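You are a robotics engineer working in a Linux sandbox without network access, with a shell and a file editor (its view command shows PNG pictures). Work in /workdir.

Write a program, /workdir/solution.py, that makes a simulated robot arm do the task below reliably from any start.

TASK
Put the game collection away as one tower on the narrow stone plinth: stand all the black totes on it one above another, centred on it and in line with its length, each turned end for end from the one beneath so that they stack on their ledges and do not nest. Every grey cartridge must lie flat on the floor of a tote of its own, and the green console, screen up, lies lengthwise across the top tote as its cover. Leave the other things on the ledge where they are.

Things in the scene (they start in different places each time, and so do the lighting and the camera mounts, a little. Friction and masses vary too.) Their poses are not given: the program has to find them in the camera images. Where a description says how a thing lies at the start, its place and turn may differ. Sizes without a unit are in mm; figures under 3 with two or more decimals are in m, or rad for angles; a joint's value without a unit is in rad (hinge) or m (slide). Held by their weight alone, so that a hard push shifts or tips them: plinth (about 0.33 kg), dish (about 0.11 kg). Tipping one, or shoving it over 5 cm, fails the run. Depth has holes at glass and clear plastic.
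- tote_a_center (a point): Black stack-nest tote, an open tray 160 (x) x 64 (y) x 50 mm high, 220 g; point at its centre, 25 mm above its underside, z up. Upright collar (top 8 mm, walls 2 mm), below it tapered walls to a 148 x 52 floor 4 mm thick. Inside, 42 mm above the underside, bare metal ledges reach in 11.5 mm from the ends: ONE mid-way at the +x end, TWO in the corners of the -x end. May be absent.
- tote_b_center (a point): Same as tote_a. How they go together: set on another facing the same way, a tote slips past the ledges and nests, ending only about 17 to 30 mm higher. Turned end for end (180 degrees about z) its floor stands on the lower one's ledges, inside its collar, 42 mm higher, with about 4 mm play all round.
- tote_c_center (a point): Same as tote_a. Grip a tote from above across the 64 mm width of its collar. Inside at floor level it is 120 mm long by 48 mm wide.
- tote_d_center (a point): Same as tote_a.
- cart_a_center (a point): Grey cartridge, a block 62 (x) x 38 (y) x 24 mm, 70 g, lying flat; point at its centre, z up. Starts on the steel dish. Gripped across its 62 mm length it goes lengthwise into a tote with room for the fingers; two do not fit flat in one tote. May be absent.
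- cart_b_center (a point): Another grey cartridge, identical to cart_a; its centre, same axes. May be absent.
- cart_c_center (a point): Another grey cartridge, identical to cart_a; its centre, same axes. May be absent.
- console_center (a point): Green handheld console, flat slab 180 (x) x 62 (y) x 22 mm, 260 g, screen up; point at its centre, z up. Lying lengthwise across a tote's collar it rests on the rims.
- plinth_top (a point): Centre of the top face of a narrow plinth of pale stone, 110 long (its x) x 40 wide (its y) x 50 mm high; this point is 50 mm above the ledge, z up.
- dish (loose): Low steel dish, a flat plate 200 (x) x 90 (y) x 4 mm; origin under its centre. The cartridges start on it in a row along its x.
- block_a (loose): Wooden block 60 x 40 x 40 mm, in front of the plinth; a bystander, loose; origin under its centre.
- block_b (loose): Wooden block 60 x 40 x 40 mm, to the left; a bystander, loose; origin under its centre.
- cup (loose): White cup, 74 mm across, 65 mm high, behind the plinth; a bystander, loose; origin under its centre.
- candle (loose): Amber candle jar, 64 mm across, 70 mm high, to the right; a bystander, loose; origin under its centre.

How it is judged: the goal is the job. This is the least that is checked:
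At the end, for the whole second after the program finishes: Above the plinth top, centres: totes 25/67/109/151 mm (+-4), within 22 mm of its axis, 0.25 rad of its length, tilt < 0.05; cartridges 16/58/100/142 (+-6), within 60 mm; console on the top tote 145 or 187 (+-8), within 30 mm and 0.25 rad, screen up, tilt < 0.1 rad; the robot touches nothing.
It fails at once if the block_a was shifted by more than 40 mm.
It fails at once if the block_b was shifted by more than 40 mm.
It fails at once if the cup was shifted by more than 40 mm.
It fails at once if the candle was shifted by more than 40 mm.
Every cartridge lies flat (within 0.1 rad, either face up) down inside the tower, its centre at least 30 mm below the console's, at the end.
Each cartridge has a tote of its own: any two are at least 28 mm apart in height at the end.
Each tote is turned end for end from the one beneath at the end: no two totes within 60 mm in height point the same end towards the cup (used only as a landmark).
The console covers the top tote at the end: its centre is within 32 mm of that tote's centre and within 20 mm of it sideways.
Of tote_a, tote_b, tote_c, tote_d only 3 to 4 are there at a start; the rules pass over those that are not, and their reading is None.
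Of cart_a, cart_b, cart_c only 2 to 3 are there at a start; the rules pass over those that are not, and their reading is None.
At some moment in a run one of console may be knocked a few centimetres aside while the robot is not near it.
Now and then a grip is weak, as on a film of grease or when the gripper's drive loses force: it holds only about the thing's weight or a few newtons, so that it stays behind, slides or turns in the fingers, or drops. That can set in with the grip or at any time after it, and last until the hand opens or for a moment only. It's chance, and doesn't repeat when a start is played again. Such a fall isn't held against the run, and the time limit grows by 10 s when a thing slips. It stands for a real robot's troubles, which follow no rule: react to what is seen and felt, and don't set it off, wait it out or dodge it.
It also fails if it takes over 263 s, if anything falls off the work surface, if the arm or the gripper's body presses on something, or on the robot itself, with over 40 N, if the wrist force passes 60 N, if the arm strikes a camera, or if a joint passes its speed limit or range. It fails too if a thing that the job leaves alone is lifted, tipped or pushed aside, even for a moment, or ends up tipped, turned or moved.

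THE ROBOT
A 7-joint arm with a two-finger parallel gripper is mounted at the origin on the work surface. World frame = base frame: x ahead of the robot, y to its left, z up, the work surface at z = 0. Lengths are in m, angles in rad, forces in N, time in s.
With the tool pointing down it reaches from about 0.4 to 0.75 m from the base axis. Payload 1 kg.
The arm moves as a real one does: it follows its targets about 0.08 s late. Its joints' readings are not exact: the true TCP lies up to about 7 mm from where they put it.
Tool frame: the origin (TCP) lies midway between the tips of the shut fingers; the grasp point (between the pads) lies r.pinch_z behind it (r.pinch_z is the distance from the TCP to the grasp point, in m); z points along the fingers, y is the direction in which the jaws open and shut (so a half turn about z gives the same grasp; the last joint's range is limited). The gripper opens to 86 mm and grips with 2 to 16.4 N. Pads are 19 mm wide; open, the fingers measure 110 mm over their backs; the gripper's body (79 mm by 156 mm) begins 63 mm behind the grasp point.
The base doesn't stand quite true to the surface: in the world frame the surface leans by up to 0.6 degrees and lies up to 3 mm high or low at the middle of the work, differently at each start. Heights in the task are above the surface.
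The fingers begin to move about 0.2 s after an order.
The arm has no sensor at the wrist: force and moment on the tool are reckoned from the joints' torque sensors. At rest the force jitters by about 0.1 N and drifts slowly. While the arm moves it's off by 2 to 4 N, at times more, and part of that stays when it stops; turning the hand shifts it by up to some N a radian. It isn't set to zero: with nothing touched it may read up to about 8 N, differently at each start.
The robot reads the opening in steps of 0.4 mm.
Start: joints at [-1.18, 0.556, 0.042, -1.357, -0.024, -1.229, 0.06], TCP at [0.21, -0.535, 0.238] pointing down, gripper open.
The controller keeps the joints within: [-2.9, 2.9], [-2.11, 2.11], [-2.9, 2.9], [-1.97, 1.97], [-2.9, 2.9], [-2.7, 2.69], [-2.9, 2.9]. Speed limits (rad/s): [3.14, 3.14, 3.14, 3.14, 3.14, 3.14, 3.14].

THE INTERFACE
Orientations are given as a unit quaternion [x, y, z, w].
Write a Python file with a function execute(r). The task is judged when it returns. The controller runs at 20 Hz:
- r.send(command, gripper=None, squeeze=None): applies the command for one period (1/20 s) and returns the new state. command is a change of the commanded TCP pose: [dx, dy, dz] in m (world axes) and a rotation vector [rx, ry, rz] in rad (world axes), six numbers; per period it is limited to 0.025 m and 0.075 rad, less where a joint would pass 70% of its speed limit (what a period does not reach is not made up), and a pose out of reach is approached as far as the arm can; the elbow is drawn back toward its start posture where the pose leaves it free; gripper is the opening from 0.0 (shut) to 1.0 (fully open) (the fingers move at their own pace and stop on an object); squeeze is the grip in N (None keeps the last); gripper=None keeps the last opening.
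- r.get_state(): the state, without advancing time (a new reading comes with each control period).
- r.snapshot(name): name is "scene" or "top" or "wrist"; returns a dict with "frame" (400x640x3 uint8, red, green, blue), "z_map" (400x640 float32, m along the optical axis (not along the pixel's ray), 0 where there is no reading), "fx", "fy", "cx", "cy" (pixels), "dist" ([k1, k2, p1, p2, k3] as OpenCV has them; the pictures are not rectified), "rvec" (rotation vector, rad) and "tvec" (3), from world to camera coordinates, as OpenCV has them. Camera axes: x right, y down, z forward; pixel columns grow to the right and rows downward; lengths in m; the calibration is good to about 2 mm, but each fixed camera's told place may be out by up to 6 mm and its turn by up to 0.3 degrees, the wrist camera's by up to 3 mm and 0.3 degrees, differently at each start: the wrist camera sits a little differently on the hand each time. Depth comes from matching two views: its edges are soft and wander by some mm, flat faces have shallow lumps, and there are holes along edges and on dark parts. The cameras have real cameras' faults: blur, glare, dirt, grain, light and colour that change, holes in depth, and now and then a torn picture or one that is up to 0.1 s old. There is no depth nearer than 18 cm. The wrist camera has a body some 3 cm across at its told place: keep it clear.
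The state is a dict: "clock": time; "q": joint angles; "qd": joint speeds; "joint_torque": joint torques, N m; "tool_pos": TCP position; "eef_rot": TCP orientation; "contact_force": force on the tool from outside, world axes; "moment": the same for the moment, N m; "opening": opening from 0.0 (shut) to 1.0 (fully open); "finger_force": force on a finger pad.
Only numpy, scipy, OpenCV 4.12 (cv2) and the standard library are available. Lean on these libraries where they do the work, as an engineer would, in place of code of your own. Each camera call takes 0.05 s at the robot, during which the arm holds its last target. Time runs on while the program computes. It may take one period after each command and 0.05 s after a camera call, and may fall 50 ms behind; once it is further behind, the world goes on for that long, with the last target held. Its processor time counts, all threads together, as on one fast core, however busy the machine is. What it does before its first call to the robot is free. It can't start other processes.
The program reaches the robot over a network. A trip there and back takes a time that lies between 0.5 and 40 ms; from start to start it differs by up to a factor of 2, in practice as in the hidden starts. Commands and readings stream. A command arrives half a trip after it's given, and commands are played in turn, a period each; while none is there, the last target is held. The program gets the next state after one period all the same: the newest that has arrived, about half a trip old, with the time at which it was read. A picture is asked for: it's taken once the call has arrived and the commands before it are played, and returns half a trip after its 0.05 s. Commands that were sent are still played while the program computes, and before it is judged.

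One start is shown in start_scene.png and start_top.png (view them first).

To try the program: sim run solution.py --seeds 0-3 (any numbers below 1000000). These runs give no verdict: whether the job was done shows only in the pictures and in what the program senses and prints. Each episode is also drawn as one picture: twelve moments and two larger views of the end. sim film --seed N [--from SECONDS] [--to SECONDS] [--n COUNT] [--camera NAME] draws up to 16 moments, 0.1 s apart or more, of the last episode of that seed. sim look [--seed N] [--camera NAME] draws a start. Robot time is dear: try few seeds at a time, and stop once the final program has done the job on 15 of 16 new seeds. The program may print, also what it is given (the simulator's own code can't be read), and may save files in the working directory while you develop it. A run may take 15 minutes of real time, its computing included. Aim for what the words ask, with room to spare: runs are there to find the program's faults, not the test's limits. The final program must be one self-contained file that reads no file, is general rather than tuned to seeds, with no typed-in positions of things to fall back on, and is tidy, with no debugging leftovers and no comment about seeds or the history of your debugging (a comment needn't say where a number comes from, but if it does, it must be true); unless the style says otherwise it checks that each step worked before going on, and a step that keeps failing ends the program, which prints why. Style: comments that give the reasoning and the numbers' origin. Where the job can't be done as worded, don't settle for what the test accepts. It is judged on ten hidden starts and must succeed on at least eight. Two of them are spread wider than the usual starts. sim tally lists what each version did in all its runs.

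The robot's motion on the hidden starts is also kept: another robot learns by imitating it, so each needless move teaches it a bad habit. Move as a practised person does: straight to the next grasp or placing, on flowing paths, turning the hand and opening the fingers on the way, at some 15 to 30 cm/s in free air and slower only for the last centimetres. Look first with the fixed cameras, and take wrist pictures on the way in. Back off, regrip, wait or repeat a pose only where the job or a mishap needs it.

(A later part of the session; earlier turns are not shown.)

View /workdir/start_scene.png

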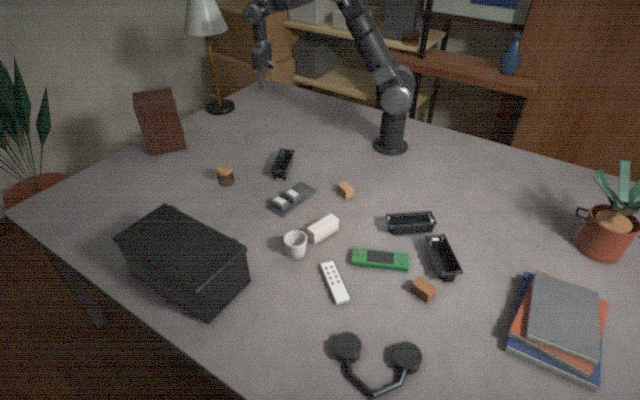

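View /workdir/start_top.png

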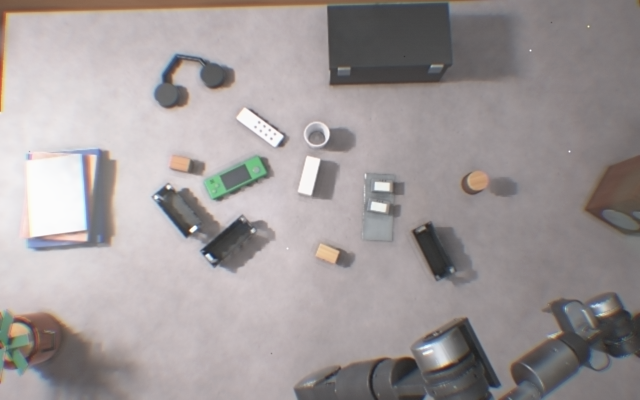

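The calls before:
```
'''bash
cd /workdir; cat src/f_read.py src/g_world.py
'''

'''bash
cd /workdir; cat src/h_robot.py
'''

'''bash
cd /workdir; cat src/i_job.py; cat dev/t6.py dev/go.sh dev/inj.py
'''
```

```text
# ---------------------------------------------------------------- reading wrist pictures
# Each reader returns None if the picture does not clearly show what was asked for.

def on_plane(plane, p, height):
    """Pose p laid parallel to a plane, `height` above it."""
    c, s = np.cos(p[3]), np.sin(p[3])
    return pose(p[0], p[1], level(plane, p) + height, p[3],
                -np.arctan(plane[0] * c + plane[1] * s), np.arctan(plane[1] * c - plane[0] * s))


def fit_rim(view, p, reach, sigma):
    """Fit a tote's rim within `reach` of pose p, from coarse to fine."""
    points, ok = view.cloud()
    walls = ok & (np.abs(cv2.transform(points, np.linalg.inv(matrix(p))[2:3]) + 0.012) < 0.018)
    outline = Outline(view, "tote")
    outline.image -= 0.8 * walls    # soft edges, but they show in any light
    p = outline.coarse(p, pose_grid(x=span(reach, 0.003), y=span(0.85 * reach, 0.003),
                                    yaw=span(10 * reach, 0.05)))
    outline = Outline(view, "tote")
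    p = outline.fine(p, pose_grid(x=span(0.003, 0.001), y=span(0.003, 0.001), z=span(0.002, 0.002),
                                  yaw=span(0.036, 0.012)))
    return outline.refine(p, sigma)


def confirmed(view, fit):
    """The fitted tote's pose with x towards its single ledge, if depth bears the fit out."""
    local = in_frame_of(view, fit.pose)
    half, walls = np.array(SIZE["tote"][:2]) / 2, 0
    for axis, sign in itertools.product((0, 1), (1, -1)):
        wall = ((np.abs(sign * local[:, axis] - half[axis] + 0.003) < 0.005)
                & (np.abs(local[:, 1 - axis]) < half[1 - axis] - 0.006))
        middle = compose(fit.pose, pose(*(sign * half * (np.arange(2) == axis))))[:3]
        in_range = (middle - view.camera[:3, 3]) @ view.camera[:3, 2] > 0.192
        if wall.sum() > 15 and in_range and not view.look_up(view.hidden, middle[None])[0]:
            walls += 1
            # It must reach the rim and no higher; at the ends the ledges may be all that shows.
            if not (-0.008 if axis else -COLLAR - 0.003) < np.percentile(local[wall, 2], 92) < 0.005:
                return None
    ledges = ledge_pattern(view, view.shine(), fit.pose, pose()[None])[0]
    if fit.support < (0.4 if walls >= 2 else 0.65) or abs(ledges) < 0.15:
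        return None
    return fit.pose if ledges > 0 else end_for_end(fit.pose)


def read_tote(view, guess, reach=0.021):
    """A tote that stands on the table."""
    table = view.table()
    if table is None:
        return None
    return confirmed(view, fit_rim(view, on_plane(table, guess, SIZE["tote"][2]), reach,
                                   (0.005, 0.005, 0.0015, 0.05, 0.005, 0.002)))


def read_fallen_tote(view, guess):
    """A tote that is open side up, but may lean on something or lie on top of it."""
    p = read_tote(view, guess, reach=0.03) if guess[2] < 0.075 else None
    # Its floor, or the top of a cartridge on that, gives the plane that the rim is parallel to.
    for x, y in ((0, 0), (0.042, 0), (-0.042, 0), (0, 0.018), (0, -0.018)):
        if p is not None:
            break
        face = flat_face(view, compose(guess * (1, 1, 1, 1, 0, 0), pose(x, y)),
                         (guess[2] - 0.09, guess[2] + 0.01))
        if face is None or tilt(face.pose) > 0.9 or face.width < 0.02:
            continue
        normal = matrix(face.pose)[:3, 2]
        plane = np.r_[-normal[:2], normal @ face.pose[:3]] / normal[2]
        depth = SIZE["tote"][2] - TOTE_FLOOR
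        for rise in sorted((depth, depth - SIZE["cartridge"][2]), reverse=face.length > 0.07):
            p = confirmed(view, fit_rim(view, on_plane(plane, guess, rise / normal[2]), 0.033,
                                        (0.005, 0.005, 0.002, 0.05, 0.007, 0.01)))
            if p is not None:
                break
    return p


def in_frame_of(view, p):
    points, ok = view.cloud(2)
    return apply(np.linalg.inv(matrix(p)), points[ok])


def contents(view, p):
    """What lies in the tote at pose p: None, or (pose of its top, whether it lies flat)."""
    local = in_frame_of(view, p)
    floor = TOTE_FLOOR - SIZE["tote"][2]
    local = local[(np.abs(local[:, :2]) < (0.055, 0.016)).all(1)]
    raised = local[local[:, 2] > floor + 0.014]
    # A cartridge covers over half of this strip of floor; stray readings cover far less.
    if len(raised) < max(40, 0.2 * len(local)):
        return None
    top = np.median(raised, 0)
    plane = fit_plane(raised, (0, 0, top[2]), (0.01, 0.003, 0.0015))
    flat = (plane is not None and np.hypot(*plane[:2]) < 0.08
            and top[2] - floor < 0.032)     # 24 mm lying flat, 38 mm on its side
    return compose(p, pose(*top)), flat


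def read_plinth(view, guess):
    """The plinth's top; the table shows its lean better than the narrow face does."""
    p, table = read_block(view, "plinth", guess, 0.022), view.table()
    if p is None or table is None:
        return None
    return on_plane(table, p, p[2] - level(table, p))


def read_block(view, kind, guess, tolerance=0.015):
    """The top of a solid thing near `guess`, if it has the right size."""
    face = flat_face(view, guess, (max(guess[2] - tolerance, 0.008), guess[2] + tolerance))
    # Rounded edges make a face read 1 to 5 mm small.
    if face is None or max(abs(face.length + 0.002 - SIZE[kind][0]),
                           abs(face.width + 0.002 - SIZE[kind][1])) > 0.006:
        return None
    return end_for_end(face.pose) if abs(wrap(face.pose[3] - guess[3])) > np.pi / 2 else face.pose


def read_fallen_cartridge(view, guess):
    """A cartridge with any face up."""
    face = flat_face(view, guess, (max(guess[2] - 0.035, 0.010), guess[2] + 0.015))
    if face is None or not (0.028 < face.length < 0.072 and 0.014 < face.width < 0.046):
        return None
    length, width, height = SIZE["cartridge"]
    if face.width > 0.029:
        return face.pose
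    if face.length > 0.046:     # on its side
        return compose(face.pose, pose(0, -height / 2, -width / 2, roll=np.pi / 2))
    return compose(compose(face.pose, pose(0, -height / 2, -length / 2, roll=np.pi / 2)),
                   pose(yaw=np.pi / 2))     # on its end


def read_thing(view, thing):
    if thing.kind == "tote":
        return (read_fallen_tote if thing.fallen else read_tote)(view, thing.pose)
    if thing.kind == "cartridge" and thing.fallen:
        return read_fallen_cartridge(view, thing.pose)
    return read_block(view, thing.kind, thing.pose, 0.07 if thing.fallen else 0.015)


def read_held(view, kind, guess, reversed_, least=0.5):
    """A tote or the console between the fingers, where it may have slid or swung."""
    ledge = None
    if kind == "tote":
        ledge = (-0.026, -0.022, 0.022, 0.026) if reversed_ else (-0.007, -0.003, 0.003, 0.007)
    outline = Outline(view, kind, ledge)
    # The thing is too near for depth, so whatever has depth beside it is background.
    outline.blank(view.depth > 0)
    # The pads fix its yaw and roll, and its y varies with the camera's mount alone. Unless
    # it has slipped, its pitch is known better from the grasp than the picture can tell.
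    near = dict(x=span(0.005, 0.001), y=span(0.004, 0.001), z=span(0.004, 0.002))
    fit = outline.refine(outline.fine(guess, pose_grid(**near)), (0.003, 0.002, 0.002, 0.006, 0.005, 0.002))
    if fit.support < 0.8:
        p = outline.coarse(pose(guess[0], fit.pose[1], guess[2]), pose_grid(
            x=span(0.016, 0.002), z=span(0.014, 0.0035) - 0.007, pitch=span(0.6, 0.04)))
        slipped = outline.refine(outline.fine(p, pose_grid(pitch=span(0.02, 0.02), **near)),
                                 (0.003, 0.002, 0.002, 0.006, 0.02, 0.002))
        fit = slipped if slipped.support > max(fit.support + 0.12, 0.6) else fit
    # Depth traces the far end and the right side; the left lies in its stereo shadow and
    # may be washed out in colour. Those two sides still fix x and y.
    traced = min(fit.sides.get("+x", 0), fit.sides.get("-y", 0)) > 0.8
    return fit.pose if fit.support >= least or traced else None


def screen_is_up(view, p):
    green = view.look_up(view.greenness(), apply(matrix(p), patch(-0.02, 0.02, -0.012, 0.012)))
    return np.median(green) < 0.1


# ---------------------------------------------------------------- what is where

class World:
    """What is known of the table, in the coordinates that the wrist camera gives."""

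    def __init__(self, survey, scene):
        console, plinths = survey.console(), survey.find("plinth", 0.2)
        if console is None or not plinths:
            raise Mishap("the top camera does not show the plinth and the console")
        self.plinth = plinths[0][0]
        free = np.minimum(outside_by(console, "console", GRID),
                          outside_by(self.plinth, "plinth", GRID)) > 0.01
        totes = survey.totes(free)
        for p in totes:
            free &= outside_by(p, "tote", GRID) > 0.01
        cartridges = survey.cartridges(free, scene)
        if len(totes) < 3 or len(cartridges) < 2:
            raise Mishap(f"only {len(totes)} totes and {len(cartridges)} cartridges are seen")

        # The hand will face outward at the tower, in the middle of the wrist's range.
        outward = np.arctan2(self.plinth[1], self.plinth[0])
        self.plinth[3] = outward + wrap(self.plinth[3] - outward, np.pi)
        self.totes = [Thing("tote", p) for p in totes]              # not yet on the tower
        self.cartridges = [Thing("cartridge", p) for p in cartridges]   # not yet in a tote
        self.console = Thing("console", console)
        # For each fixed camera, how far off it sees the console and how large.
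        self.console_looks = {}
        for name, view in (("top", survey.top), ("scene", scene)):
            seen = green_patch(view, console)
            if seen:
                self.console_looks[name] = (console - seen[0]) * (1, 1, 0, 0, 0, 0), seen[1:]
        self.tower = []
        self.tower_known = True     # False after a mishap near it
        self.ground = survey.plane.copy()
        self.shift = np.zeros(2)    # from the top camera's coordinates to the wrist camera's

        # All else that stands on the table. Thin rims read low, hence a quarter more.
        self.clutter = cv2.medianBlur(survey.heights, 3) * 1.25
        self.clutter[self.clutter < 0.014] = 0
        self.clutter[outside_by(self.plinth, "plinth", GRID) < 0.014] = 0
        for thing in self.loose():
            self.clutter[outside_by(thing.pose, thing.kind, GRID) < 0.014] = 0
        # The dish is too thin to show. It is 200 mm long and lies under the cartridges.
        for p in cartridges:
            across = np.abs((GRID - p[:2]) @ (np.cos(p[3]), np.sin(p[3])))
            dish = (np.linalg.norm(GRID - p[:2], axis=2) < 0.17) & (across < 0.065)
            self.clutter[dish] = np.maximum(self.clutter[dish], 0.004)

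    def loose(self, but=None):
        return [t for t in self.totes + self.cartridges + [self.console] if t is not but]

    def top(self):
        """Pose of the surface that the next thing goes onto, with x along the plinth's."""
        return np.r_[self.outward(self.tower[-1].pose if self.tower else self.plinth)[:4], self.plinth[4:]]

    def way_of(self, p):
        """0 if a thing's x points like the plinth's, 1 if against it."""
        return int(abs(wrap(p[3] - self.plinth[3])) > np.pi / 2)

    def outward(self, p):
        p = end_for_end(p) if self.way_of(p) else p.copy()
        p[3] = facing(p, p[3])
        return p

    def stands_well(self, p):
        """Whether a tote is level over the plinth, with its weight well inside the 20 mm to the edge.

        With one end on the rim of the tote beneath it would lean by 8 in 148, or 0.054 rad.
        """
        off = compose(inverse(self.plinth), self.outward(p))
        return bool((np.abs(off[[0, 1, 3, 4, 5]]) < (0.014, 0.010, 0.13, 0.035, 0.05)).all())

    def over_tower(self, thing):
        return (outside_by(self.plinth, "tote", body(thing.kind, thing.pose)).min() < 0
                and thing.pose[2] > self.top()[2] + 0.005)

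    def shifted(self, grid):
        return np.roll(grid, np.rint(self.shift / CELL).astype(int), (0, 1))

    def register(self, plinth):
        """Take the wrist camera's plinth; the top camera is off by as much nearly everywhere."""
        error = (plinth - self.plinth) * (1, 1, 1, 0, 0, 0)
        self.plinth, self.shift = plinth, error[:2]
        self.ground[2] += error[2]
        self.clutter = self.shifted(self.clutter)
        for thing in self.loose():
            thing.pose += error
        for offset, _ in self.console_looks.values():
            offset += error

    def skyline(self, margin, but=None):
        """Map of heights above the table, with everything widened by `margin`."""
        heights = self.clutter.copy()
        for thing in self.loose(but) + self.tower + [Thing("plinth", self.plinth)]:
            points = body(thing.kind, thing.pose)
            box = np.zeros(heights.shape, np.uint8)
            cv2.fillConvexPoly(box, cv2.convexHull(np.c_[cells(points)[::-1]].astype(np.int32)), 1)
            height = points[:, 2].max() - level(self.ground, thing.pose)
            heights[(box > 0) & (heights < height)] = height
        size = 2 * round(margin / CELL) + 1
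        return cv2.dilate(heights, cv2.getStructuringElement(cv2.MORPH_ELLIPSE, (size, size)))

    def tower_gap(self, thing, hand, totes=None):
        """Least gap to the tower (or to one of that many totes) in gripping and lifting a thing."""
        totes = len(self.tower) if totes is None else totes
        rim = self.plinth[2] + totes * TOTE_STEP + COLLAR
        if totes == 0 or self.over_tower(thing):
            return np.inf
        points = apply(matrix(hand), np.vstack([HAND, fingers(MAX_OPENING)]))
        gaps = outside_by(self.plinth, "tote", points[points[:, 2] < rim + 0.006])
        past = outside_by(self.plinth, "tote", body(thing.kind, thing.pose)) + TOWER_ROOM / 2
        return np.r_[gaps, past].min()

    def clear_grasp(self, thing, way, totes=None, reach=0.024):
        """The grasp, moved along the thing no more than the tower demands, and the gap left."""
        best = None
        for shift in sorted(span(reach, 0.006), key=abs):
            hand = compose(grasps(thing)[way], pose(x=shift))
            gap = self.tower_gap(thing, hand, totes)
            if best is None or gap > best[1] + 0.001:
                best = hand, gap
            if gap >= TOWER_ROOM or thing.kind == "cartridge":
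                break
        return best

    def free_spot(self, thing, near, room):
        """Nearest bare patch of that radius, away from the tower and within easy reach."""
        bare = cv2.distanceTransform((self.skyline(0, thing) == 0).astype(np.uint8), cv2.DIST_L2, 5)
        cost = np.linalg.norm(GRID - near[:2], axis=2) + 20 * np.maximum(room - bare * CELL, 0)
        usable = ((GRID_RADIUS > 0.42) & (GRID_RADIUS < 0.70) & (GRID[..., 0] > 0.22)
                  & (np.linalg.norm(GRID - self.plinth[:2], axis=2) > 0.22))
        xy = GRID[usable][cost[usable].argmin()]
        return pose(*xy, level(self.ground, xy))

    def stray(self, points, table, thing):
        """Rough pose of a lost thing, from the points that stand higher than they should."""
        heights = np.zeros(GRID_RADIUS.shape, np.float32)
        np.maximum.at(heights, cells(points), points[:, 2] - level(table, points))
        expected = self.skyline(0.012, thing)
        if thing.kind == "cartridge":
            for tote in self.totes + self.tower[-1:]:
                inside = outside_by(tote.pose, "tote", GRID) < -0.015
                inside &= np.linalg.norm(GRID - tote.pose[:2], axis=2) < 0.055      # short of the ledges
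                floor = tote.pose[2] - level(self.ground, tote.pose) - SIZE["tote"][2] + TOTE_FLOOR
                expected[inside] = floor + tote.loaded * SIZE["cartridge"][2]
        extra = (heights > expected + 0.011).astype(np.uint8)
        options = rings(extra) if thing.kind == "tote" else lumps(extra, thing.kind)
        if not options:
            return None
        _, p = min(options, key=lambda option: option[0] + apart(option[1], thing.pose))
        own = (outside_by(p, thing.kind, GRID) < 0) & (extra > 0)
        p[2] = level(self.ground, p) + np.percentile(heights[own], 92)
        return p


def rings(mask):
    """(Misfit, pose) of the best tote-shaped ring in a map, in a list that is empty if none."""
    offsets = span(0.104, CELL)
    xy = np.stack(np.meshgrid(offsets, offsets, indexing="ij"), -1)
    mask, scores = cv2.dilate(mask, np.ones((2, 2))).astype(np.float32), []
    for angle in ANGLES:
        out = outside_by(pose(yaw=angle), "tote", xy)
        wall, around = np.abs(out + 0.003) < 0.004, np.abs(out - 0.012) < 0.004
        scores.append(cv2.filter2D(mask, -1, wall / wall.sum() - 0.6 * around / around.sum()))
    scores = np.array(scores)
    k, i, j = np.unravel_index(scores.argmax(), scores.shape)
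    return [(1 - scores.max(), pose(*GRID[i, j], yaw=ANGLES[k]))] if scores.max() > 0.55 else []


def lumps(mask, kind):
    """(Misfit, pose) of each patch in a map that is about the size of a thing."""
    mask = cv2.morphologyEx(cv2.morphologyEx(mask, cv2.MORPH_CLOSE, np.ones((2, 2))),
                            cv2.MORPH_OPEN, np.ones((3, 3)))
    count, labels = cv2.connectedComponents(mask)
    options = []
    for label in range(1, count):
        p, length, width = rectangle(GRID[labels == label])
        misfit = np.abs(np.log(np.array([length + CELL, width + CELL]) / SIZE[kind][:2])).sum()
        if misfit < 1.1:
            options.append((misfit / 2, p))
    return options
```

```text
# ---------------------------------------------------------------- looking, picking and placing

class Robot:
    """The moves that the job is made of."""

    def __init__(self, r):
        self.r, self.arm = r, Arm(r)
        self.thing = self.held = None   # what is in the hand, and its pose in the hand's frame
        self.reversed = False           # `held` has x along the hand's; is the thing's own against it?
        for tries_left in (2, 1, 0):
            try:
                self.world = World(self.survey(), View([r.snapshot("scene")]))
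                break
            except Mishap as reason:
                if not tries_left:
                    raise GiveUp(reason)
        # The arm is at rest, so its reading and the picture belong together.
        camera = View([r.snapshot("wrist")]).camera
        self.arm.state = r.get_state()
        self.mount = np.linalg.solve(matrix(self.arm.measured()), camera)

    def survey(self):
        # The noise and the holes in depth differ from shot to shot; four average well.
        return Survey(View([self.r.snapshot("top") for _ in range(4)]))

    def look(self, in_hand_frame=False):
        """A wrist picture, with the fingers and the gripper's body masked out."""
        view = View([self.r.snapshot("wrist")])
        view.hand = pose_of(view.camera @ np.linalg.inv(self.mount))
        if in_hand_frame:
            view.camera = self.mount
        hand = view.camera @ np.linalg.inv(self.mount)
        inner = self.arm.opening / 2 - 0.003
        for side in (1, -1):
            corners = itertools.product((-0.014, 0.014), (side * inner, side * 0.06), (-0.002, 0.06))
            view.hide(apply(hand, np.array(list(corners))))
        if self.thing and self.thing.kind == "cartridge":
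            view.hide(apply(hand, body("cartridge", self.held) * 1.1))
        view.hidden[370:] = 1
        return view

    def observe(self, what, reader, in_hand_frame=False):
        """Pictures until `reader` makes sense of one: some are torn or blurred."""
        for _ in range(3):
            view = self.look(in_hand_frame)
            result = reader(view)
            if result is not None:
                return result, view
            self.arm.brake()
            self.arm.run(settle=3)
        raise NotSeen(f"the wrist camera does not find {what}")

    def travel(self, goal):
        """Extend the path to goal by the lowest arc that clears everything."""
        arm, start = self.arm, self.arm.goal
        turn = np.linalg.norm((goal - start)[3:])
        if apart(start, goal) < 0.006 and turn < 0.08:
            return arm.line(goal, CLIMB_SPEED)
        seconds = max(np.linalg.norm((goal - start)[:3]) / TRAVEL_SPEED, turn / TURN_SPEED)
        path = np.linspace(start, goal, int(np.ceil(seconds / DT)) + 1)
        # Bow out where the straight line would come nearer the base than the arm can fold.
        radius = np.linalg.norm(path[:, :2], axis=1)
        bow = max(0.0, min(0.42, radius[0], radius[-1]) - radius.min())
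        path[:, :2] *= (1 + bow * np.sin(np.linspace(0, np.pi, len(path))) / radius)[:, None]

        # 16 mm to the sides and 15 to 20 mm below cover the errors of the map and of the
        # arm. A load gets 30 mm, as it may sag in a weak grip.
        parts = [HAND - (0, 0, 0.015), fingers(MAX_OPENING) - (0, 0, 0.02)]
        if self.thing:
            parts.append(body(self.thing.kind, self.held) - (0, 0, 0.03))
        points = apply(matrix(path), np.vstack(parts))
        tops = self.world.skyline(0.016, self.thing)[cells(points)] + level(self.world.ground, points)
        needed = path[:, 2] + (tops - points[..., 2]).max(1)
        # The filter cuts corners, so each height is needed a little earlier and later too.
        needed = cv2.dilate(needed[None], np.ones((1, 5)))[0]
        # What cannot be climbed on the way is climbed straight up first; likewise coming down.
        climbed = np.arange(len(path)) * CLIMB_SPEED * DT
        first, last = (needed - climbed).max(), (needed - climbed[::-1]).max()
        needed[0], needed[-1] = max(start[2], first), max(goal[2], last)
        path[:, 2] = upper_hull(needed)
        arm.line(path[0], 1.3 * CLIMB_SPEED)
        arm.path.extend(path[1:])
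        arm.line(goal, CLIMB_SPEED)

    def come_in(self, hand, sink, speed=LOOK_SPEED, opening=None):
        """Travel to `sink` above a hand pose and return while still sinking towards it.

        A picture may be 0.1 s old, so it is only good once the sideways motion is over.
        """
        arm = self.arm
        self.travel(hand + pose(z=sink))
        if opening:
            arm.run(lambda: len(arm.path) < 14)     # by then it is clear of the last thing
            arm.open_to(opening)
        arm.run()
        arm.line(hand, speed)
        arm.run(lambda: apart(arm.targets[0], hand) < 0.0015 and arm.sideways_speed() < 0.025
                and abs(arm.targets[0][3] - hand[3]) < 0.01
                and abs(arm.targets[-1][2] - arm.targets[0][2]) < 0.1 * 2 * DT
                and -0.01 < arm.targets[-1][2] - hand[2] < sink + 0.005, settle=12)

    def inspect(self, thing, hand):
        """Come in over a grasp and measure the thing; returns the picture."""
        world = self.world
        look = hand.copy()
        look[2] = thing.pose[2] + LOOK_HEIGHT + 0.02 * thing.fallen
        # A little back from the grasp the fingers hide less, if the tower allows it.
        back = compose(look, pose(x=-0.018))
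        if world.tower_gap(thing, back) > TOWER_ROOM:
            look = back
        elif world.tower_gap(thing, look) < 0.6 * TOWER_ROOM:
            look[2] = max(look[2], world.top()[2] + 0.02)
        self.come_in(look, 0.027, opening=GRIP[thing.kind].width + 2 * FINGER_ROOM)
        thing.pose, view = self.observe(f"the {thing.kind}", lambda v: read_thing(v, thing))
        self.arm.brake()
        return view

    @staticmethod
    def neighbours(view, thing):
        """Points of the picture that do not belong to the thing."""
        points, ok = view.cloud(3)
        points = points[ok]
        half = np.array(SIZE[thing.kind]) / 2
        local = apply(np.linalg.inv(matrix(thing.pose)), points) + (0, 0, half[2])
        return points[(np.abs(local) > half + 0.006).any(1)]

    def usual_grasp(self, view, thing, way):
        """Grasp that keeps the fingers off the neighbours and the hand off the tower.

        Returns the hand's pose and the room beside each pad, negative if it does not fit.
        """
        points, middle = self.neighbours(view, thing), grasps(thing)[way]
        points = points[np.linalg.norm(points[:, :2] - middle[:2], axis=1) < 0.12]

        def rate(shift):
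            hand = compose(middle, pose(x=shift))
            hand[2] -= shift * np.tan(thing.pose[4]) * np.cos(hand[3] - thing.pose[3])
            room = finger_room(points, hand, GRIP[thing.kind].width)
            gap = min(self.world.tower_gap(thing, hand), TOWER_ROOM)
            return room + 2 * gap - 0.12 * abs(shift), hand, room, gap

        # Off the middle, a thing's weight twists it in the fingers; so only if need be.
        best = rate(0.0)
        if best[0] < FINGER_ROOM + 2 * TOWER_ROOM - 0.002:
            reach = {"cartridge": 0.006, "tote": 0.036, "console": 0.06}[thing.kind]
            best = max(map(rate, span(reach, 0.006)), key=lambda option: option[0])
        return best[1:3] if best[3] > 0.4 * TOWER_ROOM else (best[1], -np.inf)

    def any_grasp(self, view, thing):
        """For a thing that lies awkwardly: hand pose, room beside each pad, and width.

        The jaws are set square to a pair of its faces, however it is tilted.
        """
        m, size = matrix(thing.pose), np.array(SIZE[thing.kind])
        centre = m[:3, 3] - m[:3, 2] * size[2] / 2
        points = self.neighbours(view, thing)
        points = points[np.linalg.norm(points - centre, axis=1) < 0.2]
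        best = {}
        for axis, flip, lean in itertools.product(
                (0, 1, 2) if thing.kind == "cartridge" else (1,), (1, -1), (0, 0.35, -0.35, 0.7, -0.7)):
            jaw = flip * m[:3, axis]
            if abs(jaw[2]) > 0.72:
                continue
            turn = pose(yaw=np.arctan2(-jaw[0], jaw[1]), roll=np.arcsin(jaw[2]))
            turn = matrix(turn) @ matrix(pose(pitch=lean))
            for shift, depth in itertools.product(span(0.3 * size[0], 0.15 * size[0]), (0.018, 0.011)):
                # Where the line of approach through this point leaves the thing's box.
                start, up = m[:3, :3].T @ turn[:3, 0] * shift, m[:3, :3].T @ turn[:3, 2]
                if (np.abs(start) > size / 2 - 0.006).any():
                    continue
                top = ((size / 2 - np.sign(up) * start) / np.maximum(np.abs(up), 1e-6)).min()
                turn[:3, 3] = centre + turn[:3, 0] * shift + turn[:3, 2] * (top - depth)
                hand = pose_of(turn)
                hand[3] = facing(hand, hand[3])
                local = apply(np.linalg.inv(turn), points)
                under_body = (np.abs(local[:, :2]) < (0.045, 0.083)).all(1) & (local[:, 2] > BODY_ABOVE_TCP - 0.006)
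                gap = min(self.world.tower_gap(thing, hand), TOWER_ROOM)
                if under_body.sum() > 4 or gap < 0.4 * TOWER_ROOM:
                    continue
                room = finger_room(points, hand, size[axis])
                # A tote must not be held so far askew that it cannot be set down level.
                askew = np.arccos(np.clip(up[2], -1, 1)) * (thing.kind != "cartridge")
                cost = (0.0007 * effort(self.arm.goal, hand) + 0.005 * tilt(hand) + 0.012 * askew
                        + 0.15 * abs(shift) - room - 0.4 * depth - gap)
                if askew < 0.8 and cost < best.get(axis, (np.inf,))[0]:
                    best[axis] = cost, hand, room, size[axis]
        if not best:
            raise Mishap(f"the hand cannot get at the {thing.kind}")
        # If one pair of faces has failed, the next best gets its turn.
        options = sorted(best.values(), key=lambda option: option[0])
        options = [option for option in options if option[0] < options[0][0] + 0.008]
        thing.tries += 1
        return options[(thing.tries - 1) % len(options)][1:]

    def grip(self, thing, hand, room, width, awkward=False):
        """Go down from the looking pose, close the fingers and begin to lift."""
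        arm, depth = self.arm, GRIP[thing.kind].depth
        arm.open_to(width + 2 * max(room, 0.004))
        if abs(wrap(hand[3] - arm.goal[3])) < 0.4:      # never a full turn for a small correction
            hand[3] = arm.goal[3] + wrap(hand[3] - arm.goal[3])
        # Be in line 3 cm before the fingertips reach the thing's top: the filter cuts the corner.
        lined_up = compose(hand, pose(z=depth + 0.03))
        if np.abs(hand - arm.goal)[3:].max() > 0.4:
            self.travel(lined_up)
        elif self.world.tower_gap(thing, hand) < 0.025:
            arm.line(np.r_[hand[:2], arm.goal[2] - 0.005, hand[3:]], 0.13)
        arm.line(lined_up, 0.15)
        arm.line(compose(hand, pose(z=depth + 0.008)), 0.08 if awkward else 0.15)
        arm.line(hand, 0.04 if awkward else 0.075)
        # The fingers take 0.2 s to start, so they are ordered while the arm still settles.
        back = matrix(hand)[:3, 2]
        if arm.run(lambda: arm.push() @ back > 6 and arm.measured()[2] < lined_up[2] + 0.01, settle=4):
            arm.halt()
            # Stopped with the pads well on the thing, it can be taken as it is.
            if (arm.measured() - hand)[:3] @ back > 0.005:
                raise Mishap(f"a finger met something beside the {thing.kind}")
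        if not arm.close_on(width, 0.012 if awkward else 0.004):
            raise Mishap(f"the fingers missed the {thing.kind}")
        # The pads have centred it and squared it to themselves.
        held = np.linalg.solve(matrix(arm.measured()), matrix(thing.pose))
        self.reversed = thing.kind != "cartridge" and held[0, 0] < 0
        if self.reversed:
            held = held @ matrix(pose(yaw=np.pi))
        axis = np.abs(held[1, :3]).argmax()
        square = Rotation.align_vectors([[0, np.sign(held[1, axis]), 0]], [held[:3, axis]])[0]
        held[:3, :3], held[1, 3] = square.as_matrix() @ held[:3, :3], 0
        self.thing, self.held = thing, pose_of(held)
        arm.line(compose(hand, pose(z=0.03 if awkward else 0.012)), 0.1)

    def held_pose(self, hand):
        return compose(compose(hand, self.held), pose(yaw=np.pi * self.reversed))

    def hand_for(self, target):
        """Hand pose that puts the held thing at target. The pads hold it level sideways."""
        hand = compose(target, inverse(self.held))
        hand[3], hand[5] = facing(hand, hand[3]), 0
        return hand

    def set_down(self, hand, entry, early):
        """Lower the load until it bears.

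        It is in line from `entry` above its seat. False if it bears more than `early` above that.
        """
        arm = self.arm
        arm.brake()
        arm.line(hand + pose(z=np.clip(arm.goal[2] - hand[2] - 0.008, entry + 0.004, entry + 0.016)), 0.1)
        arm.line(hand + pose(z=entry + 0.003), 0.06)
        # Go on as soon as the arm has got in line; as a rule it has by the end of this path.
        felt = arm.run(lambda: arm.push()[2] > 6)
        felt = felt or arm.run(lambda: apart(arm.measured(), hand) < (0.002 if entry < 0.02 else 0.004),
                               settle=12) and arm.push()[2] > 6
        if not felt:
            arm.line(hand + pose(z=0.004), 0.04 if entry < 0.02 else 0.065)
            arm.line(hand - pose(z=0.008), 0.016)
            # At a steady speed the force reading is good to about 1 N.
            felt = arm.run(lambda: arm.push()[2] > (3 if arm.measured()[2] < hand[2] + 0.012 else 4.5),
                           settle=6)
        arm.halt()
        short = arm.measured()[2] - hand[2]
        print(f"   down felt={felt} short={short*1e3:.1f} err={((arm.measured()-hand)[:2]*1e3).round(1)}")  #DBG
        return not (felt and short > early)

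    def release(self, room):
        """Open the fingers by `room` each, and note where the thing was left."""
        self.thing.pose, self.thing.fallen = self.held_pose(self.arm.measured()), False
        self.arm.let_go(self.arm.held_width + 2 * room)
        self.thing = None

    def put_aside(self):
        """Lay the held thing on a bare patch of the table, as level as the wrist allows."""
        thing, arm = self.thing, self.arm
        up = matrix(self.held)[:3, 2]
        up *= -1 if up[2] < 0 else 1
        # A cartridge falls flat from up to 57 degrees (atan 38/24), so 50 degrees of wrist do.
        pitch = np.clip(-np.arctan2(up[0], up[2]), -0.87, 0.87)
        spot = self.world.free_spot(thing, arm.goal, 0.06 if thing.kind == "cartridge"
                                    and abs(pitch) < 0.4 else 0.11)
        hand = pose(spot[0], spot[1], 0, facing(spot, arm.goal[3]), pitch)
        lowest = min(body(thing.kind, compose(hand, self.held))[:, 2].min(), -0.008)
        hand[2] = spot[2] - lowest
        self.come_in(hand + pose(z=0.03), 0.01)
        self.set_down(hand - pose(z=0.003), 0.012, np.inf)
        self.release(FINGER_ROOM)
        thing.pose = on_plane(self.world.ground, thing.pose, SIZE[thing.kind][2])
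        thing.fallen = thing.kind == "cartridge"    # which face came up is yet to be seen
        arm.rise_to(hand[2] + 0.04)
```

```text
# ---------------------------------------------------------------- the job

class Job(Robot):
    """Chooses each step from what is known, and mends what goes wrong."""

    def __init__(self, r):
        super().__init__(r)
        self.busy_with = None
        self.covered = False

    def run(self):
        world = self.world
        print(f"found {len(world.totes)} totes and {len(world.cartridges)} cartridges")
        step, failures = self.measure_plinth, 0
        while step:
            progress = self.progress()
            try:
                step()
                step = self.next_step()
            except Mishap as mishap:
                print("mishap:", mishap)
                failures += 1
                if failures > 7:
                    raise GiveUp(f"a step keeps failing: {mishap}")
                if step != self.measure_plinth:
                    step = partial(self.recover, mishap)
            if self.progress() > progress:
                failures = 0
            if self.arm.state["clock"] > 250:
                raise GiveUp("the time is up")
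        print("the tower is complete")

    def progress(self):
        return len(self.world.tower) - len(self.world.cartridges)

    def next_step(self):
        world = self.world
        if self.covered:
            return None
        # What lies on the tower comes off it first, unless it has fallen into its place.
        for thing in world.totes + [world.console]:
            if thing.fallen and world.over_tower(thing):
                return partial(self.move_aside, thing)
        if not world.tower_known and not any(world.over_tower(c) for c in world.cartridges):
            return self.check_tower
        if world.cartridges:
            return self.load_tote
        if not world.totes:
            return self.cover
        tote, way, blocked = self.choose_tote()
        # Whatever the finished tower would put out of the hand's reach is moved while it can be.
        if len(world.tower) < 2:
            count = len(world.tower) + len(world.totes)
            if max(world.clear_grasp(world.console, w, count)[1] for w in (0, 1)) < TOWER_ROOM:
                blocked = world.console
            if blocked:
                return partial(self.move_aside, blocked)
        return partial(self.stack_tote, tote, way)

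    # ------------------------------------------------------------ choices

    def choose_loading(self, start, cartridges):
        """The cartridge, grasp, tote and hand yaw over the tote that are quickest from here."""
        world, options = self.world, []
        for cartridge, tote in itertools.product(cartridges, world.totes):
            for (way, grasp), turn in itertools.product(enumerate(grasps(cartridge)), (1, -1)):
                over = hand_over(tote.pose, tote.pose[3] + turn * np.pi / 2)
                # Unless this is the last cartridge, the hand has to come back to the dish.
                trips = 2 if len(world.cartridges) > 1 else 1
                cost = effort(start, grasp) + trips * effort(grasp, over)
                cost += 30 * (world.tower_gap(cartridge, grasp) < TOWER_ROOM)
                cost += 30 * (world.tower_gap(tote, over - pose(z=0.04)) < TOWER_ROOM)
                cost += 20 * (tote.fallen and tilt(tote.pose) > 0.1)
                if not tote.loaded:
                    options.append((cost, cartridge, way, tote, over[3]))
        if not options:
            raise GiveUp("no empty tote is left for a cartridge")
        return min(options, key=lambda option: option[0])[1:]

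    def choose_tote(self):
        """First tote and grasp of the best order, and a tote that even it cannot reach."""
        world = self.world
        start, over = self.arm.goal, hand_over(world.plinth, world.plinth[3])
        cost, blocked = {}, {}
        for tote, way in itertools.product(world.totes, (0, 1)):
            grasp = grasps(tote)[way]
            far = apart(grasp, over) > 0.21
            for k in range(len(world.totes)):
                gap = np.inf if far else world.tower_gap(tote, grasp, len(world.tower) + k)
                blocked[tote, way, k] = gap < TOWER_ROOM
                cost[tote, way, k] = (effort(over if k else start, grasp) + effort(grasp, over)
                                      + 30 * blocked[tote, way, k] + 40 * (tote.fallen and k > 0))
        # The hand always faces the same way at the tower, so the grasps must alternate.
        plans = [[(tote, (first + k) % 2, k) for k, tote in enumerate(order)]
                 for order in itertools.permutations(world.totes)
                 for first in ((1 - world.way_of(world.tower[-1].pose),) if world.tower else (0, 1))]
        best = min(plans, key=lambda plan: sum(cost[key] for key in plan))
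        return best[0][0], best[0][1], next((key[0] for key in best if blocked[key]), None)

    def choose_way(self, thing, then):
        options = [self.world.clear_grasp(thing, way, reach=0.06) for way in (0, 1)]
        return int(np.argmin([effort(self.arm.goal, hand) + (effort(hand, then) if then is not None else 0)
                              + 50 * apart(hand, thing.pose) + 3000 * max(TOWER_ROOM - gap, 0)
                              for hand, gap in options]))

    # ------------------------------------------------------------ the steps

    def measure_plinth(self):
        """Look at the plinth on the way to the dish; later the tote in the hand hides it."""
        world = self.world
        over = hand_over(world.plinth, world.plinth[3], 0.13)
        first = self.choose_loading(over, world.cartridges)[0]
        side = np.clip(compose(inverse(over), first.pose)[1], -0.10, 0.10)
        self.come_in(compose(over, pose(-0.03, side)), 0.02, 0.05)
        seen, _ = self.observe("the plinth", lambda v: read_plinth(v, world.plinth))
        self.arm.brake()
        world.register(seen)

    def pick(self, thing, way):
        """Measure a tote or the console on the way in and take it; False if that is not called for."""
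        world = self.world
        self.busy_with = thing
        view = self.inspect(thing, world.clear_grasp(thing, way, reach=0.06)[0])
        if thing.kind == "console" and not screen_is_up(view, thing.pose):
            raise GiveUp("the console lies on its screen")
        on_tower = world.over_tower(thing)
        awkward = on_tower or tilt(thing.pose) > 0.12
        if thing.kind == "console" and on_tower and self.accept_as_cover(view):
            return False
        if (thing.kind == "tote" and on_tower and self.holds_what_it_should(view, thing)
                and self.accept_on_tower(thing)):
            return False
        if thing.kind == "tote" and not awkward and not self.holds_what_it_should(view, thing):
            self.spill(view, thing)
            return False
        if not awkward and abs(wrap(grasps(thing)[way][3] - view.hand[3])) > np.pi / 2:
            thing.fallen = False
            return False    # its ends were mistaken, so another grasp or order may be better
        hand, room = self.usual_grasp(view, thing, way)
        if awkward or room < -0.004:
            world.tower_known &= not on_tower
            self.grip(thing, *self.any_grasp(view, thing), awkward=True)
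            self.put_aside()
            return False
        self.grip(thing, hand, room, GRIP[thing.kind].width)
        return True

    @staticmethod
    def holds_what_it_should(view, tote):
        inside = contents(view, tote.pose)
        print("   contents", tote.loaded, inside and (compose(inverse(tote.pose), inside[0])[:3].round(4), inside[1]))  #DBG
        return not tote.loaded or (inside is not None and inside[1])

    def spill(self, view, tote):
        """A fall has left the tote's cartridge askew or thrown it out: it is loose again."""
        print("mishap: a cartridge no longer lies flat in its tote")
        inside = contents(view, tote.pose)
        tote.loaded = tote.fallen = False
        cartridge = Thing("cartridge", (inside[0] if inside else tote.pose).copy(), fallen=True)
        self.world.cartridges.append(cartridge)
        if inside is None:
            self.locate(cartridge)

    def load_tote(self):
        world, arm = self.world, self.arm
        fallen = [c for c in world.cartridges if c.fallen]
        cartridge, way, tote, yaw = self.choose_loading(arm.goal, fallen or world.cartridges)
        self.busy_with, width = cartridge, GRIP["cartridge"].width
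        view = self.inspect(cartridge, grasps(cartridge)[way])
        if cartridge.fallen:
            if self.has_fallen_into_place(cartridge):
                return
            way = self.choose_way(cartridge, None)
        hand, room = self.usual_grasp(view, cartridge, way)
        if tilt(cartridge.pose) > 0.2 or room < (0.003 if cartridge.fallen else -0.004):
            self.grip(cartridge, *self.any_grasp(view, cartridge), awkward=True)
            return self.put_aside()
        self.grip(cartridge, hand, room, width)

        # Right above the tote the camera still sees its far side and its ends past the cartridge.
        self.come_in(compose(pose(*tote.pose[:3], yaw), pose(x=-0.004, z=0.04)), 0.022, 0.06)
        self.busy_with = tote
        tote.pose, _ = self.observe("the tote", lambda v: read_tote(v, tote.pose))
        tote.fallen = False
        self.busy_with = cartridge
        depth = SIZE["tote"][2] - TOTE_FLOOR
        hand = pose(*tote.pose[:2], yaw=yaw + wrap(tote.pose[3] + np.pi / 2 - yaw, np.pi))
        hand[:2] -= compose(hand, self.held)[:2] - hand[:2]
        hand[2] = tote.pose[2] - depth - body("cartridge", self.held)[:, 2].min()
        # Even if it has slid or turned a little, it falls flat from 2 cm.
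        if not self.set_down(hand, depth, early=0.02):
            raise Mishap("the cartridge caught on the way into the tote")
        self.release(0.006)
        world.cartridges.remove(cartridge)
        tote.loaded = True
        arm.rise_to(tote.pose[2], 0.15)

    def has_fallen_into_place(self, cartridge):
        """Count a cartridge as done if it lies flat in an empty tote."""
        for tote in self.world.totes:
            inside = outside_by(tote.pose, "tote", cartridge.pose) < -0.015
            down = cartridge.pose[2] < level(self.world.ground, tote.pose) + 0.034
            if inside and down and not tote.loaded and tilt(cartridge.pose) < 0.07:
                self.world.cartridges.remove(cartridge)
                tote.loaded = True
                return True
        return False

    def put_on_tower(self, rise, entry):
        """Carry the held thing over the tower, see how it sits in the hand, and lower it."""
        kind, target = self.thing.kind, self.world.top() + pose(z=rise)
        # Lest small offsets add up, spend up to 0.7 mm of the play on getting back to the middle.
        target[:2] += np.clip((self.world.plinth - target)[:2] / 2, -0.0007, 0.0007)
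        self.come_in(self.hand_for(target) + pose(z=entry + 0.02), 0.014, 0.045)
        before = body(kind, self.held)
        self.update_held()
        if abs(self.held[4]) > 0.45:
            raise Mishap(f"the {kind} has swung round in the fingers")
        if np.abs(body(kind, self.held) - before)[:, 2].max() > 0.008:
            self.arm.brake()    # it hangs lower than planned: level it before going down
            self.arm.line(self.hand_for(target) + pose(z=entry + 0.02), 0.1)
        # On the rim a tote would bear 8 mm early; the plinth's height is known less well.
        if not self.set_down(self.hand_for(target), entry, early=0.005 if entry > 0.004 else 0.008):
            # It has either jammed, or slid down in the fingers onto its seat.
            self.update_held()
            seat = compose(inverse(target), compose(self.arm.measured(), self.held))
            if abs(seat[2]) > 0.004 or abs(seat[4]) > 0.035:
                raise Mishap(f"the {kind} caught above its seat")
        self.release(0.011)

    def update_held(self):
        kind = self.thing.kind
        try:
            held, _ = self.observe(f"the {kind} in the hand",
                                   lambda v: read_held(v, kind, self.held, self.reversed),
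                                   in_hand_frame=True)
            print(f"   held {self.held.round(4)} -> {held.round(4)}")  #DBG
            self.held = held
        except NotSeen as reason:
            print(f"{reason}; going by touch")

    def stack_tote(self, tote, way):
        if not self.pick(tote, way):
            return
        if self.world.tower:
            self.put_on_tower(TOTE_STEP, COLLAR)
        else:
            self.put_on_tower(SIZE["tote"][2], 0.002)
        tote.fallen = True      # until it is seen to stand well
        # Seen from just where it was seen in the hand, so that the errors are the same.
        left_at = self.world.outward(tote.pose)
        self.held, view = self.observe("the tote on the tower", lambda v: read_held(
            v, "tote", compose(inverse(v.hand), left_at), self.reversed, 0.6), in_hand_frame=True)
        tote.pose = self.held_pose(view.hand)
        if not self.accept_on_tower(tote):
            raise Mishap("the tote does not stand well on the tower")

    def accept_on_tower(self, tote):
        """Add a tote to the tower if it is seated: perched on the rim it would be 8 mm high."""
        world = self.world
        off = compose(inverse(world.top()), world.outward(tote.pose))
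        off[2] -= TOTE_STEP if world.tower else SIZE["tote"][2]
        print(f"   tower off {(off*1e3).round(1)}")  #DBG
        nests = world.tower and world.way_of(tote.pose) == world.way_of(world.tower[-1].pose)
        if nests or not world.stands_well(tote.pose) or (np.abs(off[:4]) > (0.007, 0.006, 0.005, 0.08)).any():
            return False
        tote.fallen, world.tower_known = False, True
        world.totes.remove(tote)
        world.tower.append(tote)
        return True

    def cover(self):
        world, console = self.world, self.world.console
        if not console.fallen:
            self.follow_console()
        if not self.pick(console, self.choose_way(console, hand_over(world.plinth, world.plinth[3]))):
            return
        self.put_on_tower(SIZE["console"][2], 0.002)
        console.fallen = True   # until it is seen to lie well
        self.arm.rise_to(console.pose[2] + LOOK_HEIGHT)
        self.arm.run(settle=7)
        console.pose, view = self.observe("the console on the tower",
                                          lambda v: read_block(v, "console", console.pose))
        if not self.accept_as_cover(view):
            raise Mishap("the console does not lie well on the tower")

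    def accept_as_cover(self, view):
        world, p = self.world, self.world.console.pose
        off = compose(inverse(world.top()), p) - pose(z=SIZE["console"][2])
        off[3] = wrap(off[3], np.pi)
        print(f"   console off {(off*1e3).round(1)}")  #DBG
        self.covered = (not world.totes and screen_is_up(view, p)
                        and (np.abs(off) < (0.012, 0.008, 0.006, 0.1, 0.035, 0.05)).all())
        return self.covered

    def follow_console(self):
        """The console may have been knocked aside; a fixed camera that sees it whole tells where to."""
        world = self.world
        for name, (offset, first_size) in world.console_looks.items():
            seen = green_patch(View([self.r.snapshot(name)]), world.console.pose - offset)
            # Any other size means that the arm or the tower hides a part.
            if seen and np.abs(np.subtract(seen[1:], first_size)).max() < 0.016:
                print("   console moved", name, (seen[0] + offset - world.console.pose)[:2].round(3))  #DBG
                world.console.pose = on_plane(world.ground, seen[0] + offset, SIZE["console"][2])
                return

    def move_aside(self, thing):
        if self.pick(thing, self.choose_way(thing, None)):
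            print(f"moving the {thing.kind} away from the tower")
            self.put_aside()

    # ------------------------------------------------------------ after a mishap

    def recover(self, mishap):
        """Get the hand free and empty, and find again whatever may have moved."""
        arm, world, thing = self.arm, self.world, self.thing or self.busy_with
        arm.brake()
        arm.touching = False
        if thing is None:
            return
        if self.thing and arm.held_width:
            world.tower_known &= apart(arm.goal, world.plinth) > 0.05
            self.put_aside()
            if self.busy_with is not thing:
                self.locate(self.busy_with)
            return
        dropped, self.thing = self.thing is not None, None
        if dropped:
            falling = self.held_pose(arm.measured())
            arm.open_to(GRIP[thing.kind].width + 2 * FINGER_ROOM)
            thing.fallen = True
            if apart(falling, thing.pose) < 0.012 and falling[2] < thing.pose[2] + 0.05:
                return      # it stayed behind; the next try begins with a fresh look anyway
            thing.pose = on_plane(world.ground, falling, SIZE[thing.kind][2])
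        elif arm.gripper == 0:
            arm.let_go(min(arm.opening + 2 * FINGER_ROOM, MAX_OPENING))
        if dropped or isinstance(mishap, NotSeen):
            self.locate(thing)
        else:
            # Out the way it came in; it may have nudged the thing.
            arm.line(compose(arm.goal, pose(z=0.03)), 0.1)
            thing.fallen = True

    def locate(self, thing):
        """Find a lost thing, with the wrist camera or else with the arm out of the top camera's way."""
        world, arm = self.world, self.arm
        self.busy_with, thing.fallen = thing, True
        by_tower = apart(thing.pose, world.plinth) < 0.17
        height = max(0.25, by_tower * (world.top()[2] + 0.14))
        xy = thing.pose[:2] * min(0.66 / np.hypot(*thing.pose[:2]), 1)
        self.come_in(compose(pose(*xy, height, facing(xy, arm.goal[3])), pose(x=-0.02)), 0.0)
        view = self.look()
        points, ok = view.cloud()
        table = view.table()
        found = world.stray(points[ok], world.ground if table is None else table, thing)
        if found is None:
            side = np.copysign(1.1, thing.pose[1])
            self.come_in(pose(0.52 * np.cos(side), 0.52 * np.sin(side), 0.25, side), 0.0)
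            survey, view = self.survey(), None
            found = world.stray(survey.points + (*world.shift, 0), survey.plane, thing)
        print("   located", thing.kind, found)  #DBG
        if found is None:
            raise NotSeen(f"the {thing.kind} is nowhere to be seen")
        thing.pose = found
        if thing.kind == "tote" and view:   # which end is which decides how the hand must come in
            exact = read_thing(view, thing)
            thing.pose = found if exact is None else exact
        # A cartridge is too light to shift the tower.
        if thing.kind != "cartridge" and (by_tower or apart(found, world.plinth) < 0.17):
            world.tower_known = False

    def check_tower(self):
        """Measure the tower again after a knock; a top tote that is out of place comes off."""
        world = self.world
        top, self.busy_with = world.top(), None
        self.come_in(compose(hand_over(top, top[3], LOOK_HEIGHT), pose(x=-0.02)), 0.02,
                     opening=MAX_OPENING)
        if not world.tower:
            seen, _ = self.observe("the plinth", lambda v: read_plinth(v, top))
            world.plinth, world.tower_known = world.outward(seen), True
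            return self.arm.brake()
        tote = world.tower[-1]
        try:
            tote.pose, _ = self.observe("the tower", lambda v: read_fallen_tote(v, tote.pose))
            print("   tower now", (compose(inverse(world.plinth), world.outward(tote.pose)) * 1e3).round(1))  #DBG
            world.tower_known = world.stands_well(tote.pose)
        except NotSeen as reason:
            print(reason)
        self.arm.brake()
        if not world.tower_known:
            tote.fallen = True
            world.totes.append(world.tower.pop())


def execute(r):
    try:
        Job(r).run()
    except GiveUp as reason:
        print("stopped:", reason)
import sys,time,glob; sys.path.insert(0,'dev'); from load import load
exec(open('dev/full.py').read())
import pickle
np.set_printoptions(precision=1,suppress=True,linewidth=180,floatmode='fixed')
rng=np.random.default_rng(0); n=bad=0
for seed in (8,9,10,11,34,35,36,40,41,42,43,44,45):
    L=load(seed); mount=[f[2] for f in L['fits'] if f[1]=='o' and abs(f[2][0,3])<.1][0]; done=set()
    for i,k,cam,p,(a,b),sup in L['fits']:
        if k!='o' or i in done or abs(cam[0,3])<.1 or p[2]>.06: continue
        done.add(i); t=L['shots'][i][1]; st=[s[0] for s in L['steps'] if s[0]['clock']<=t][-1]; res=[]
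        for rep in range(3):
            d=dict(L['shots'][i][2]); f=d['frame'].astype(np.float32)
            if rep==1: f=cv2.GaussianBlur(f,(0,0),1.3)*.2+rng.normal(0,2,f.shape)
            if rep==2: f=f*1.4+15+rng.normal(0,8,f.shape)
            d['frame']=np.clip(f,0,255).astype(np.uint8)
            v=View([d]); hand=cam@np.linalg.inv(mount); inner=st['opening']*.043-.003
            for side in(1,-1): v.hide(apply(hand,np.array(list(itertools.product((-0.014, 0.014), (side * inner, side * 0.06), (-0.002, 0.06))))))
            if st['finger_force']>5: v.hide(apply(hand,body('cartridge',pose(0,0,.017,np.pi/2))*1.1))
            v.hidden[370:]=1
            res.append(read_tote(v,p+pose(*rng.uniform(-.009,.009,2),0,rng.uniform(-.12,.12))))
        n+=3
        if any(q is None for q in res) or max(apart(q,p) for q in res)>.002: print(seed,i,[None if q is None else compose(inverse(p),q)[:3]*1e3 for q in res])
    S=L['shots']; top=View([s[2] for s in S[:4]]); sc=View([S[4][2]]); W=World(Survey(top),sc)
    later=[s for s in S[6:] if s[0]=='top'][0]; g=green_patch(View([later[2]]),W.console.pose)
    print(seed,{k:(o[:2]*1e3,np.array(s)*1e3) for k,(o,s) in W.console_looks.items()},g and np.array(g[1:])*1e3)
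print(n)
#!/bin/bash
# usage: go.sh seeds [inject.py]
cd /workdir; cat src/[a-z]_*.py > dev/full.py; grep -v '#DBG' dev/full.py > solution.py
cat dev/full.py $2 dev/wrap.py > dev/run.py
sim run dev/run.py --seeds $1 > data/out.txt 2>&1; grep -v '^    LOG' data/out.txt
awk '/^seed [0-9]+:/{s=$2; sub(":","",s)} /^    LOG/{system("mv data/L"$2".pkl data/r"s".pkl")}' data/out.txt
import random as _rd
_IS=dict(t=None,n=0,left=0,on=False,w=0)
_G=_rd.Random()
def _INJECT(s,c,g,q):
    a=s.job.arm; S=_IS
    if a.held_width and not S['on']:
        S['on']=True; k=s.job.thing.kind if s.job.thing else '?'
        S['t']=s.t+_G.uniform(.6,3.0) if _G.random()<.45 and S["n"]<4 else None; S['w']=a.held_width
    if not a.held_width: S['on']=False; S['t']=None
    if S['t'] and s.t>S['t'] and g==0:
        S['t']=None; S['left']=3; S['n']+=1; print('INJECT',s.job.thing.kind,a.measured()[:3].round(3),'tower dist',round(apart(a.measured(),s.job.world.plinth),3))
    if S['left'] and g==0:
        S['left']-=1; g=(S['w']+.004)/.086
    else: S['left']=0
    return c,g,q
```

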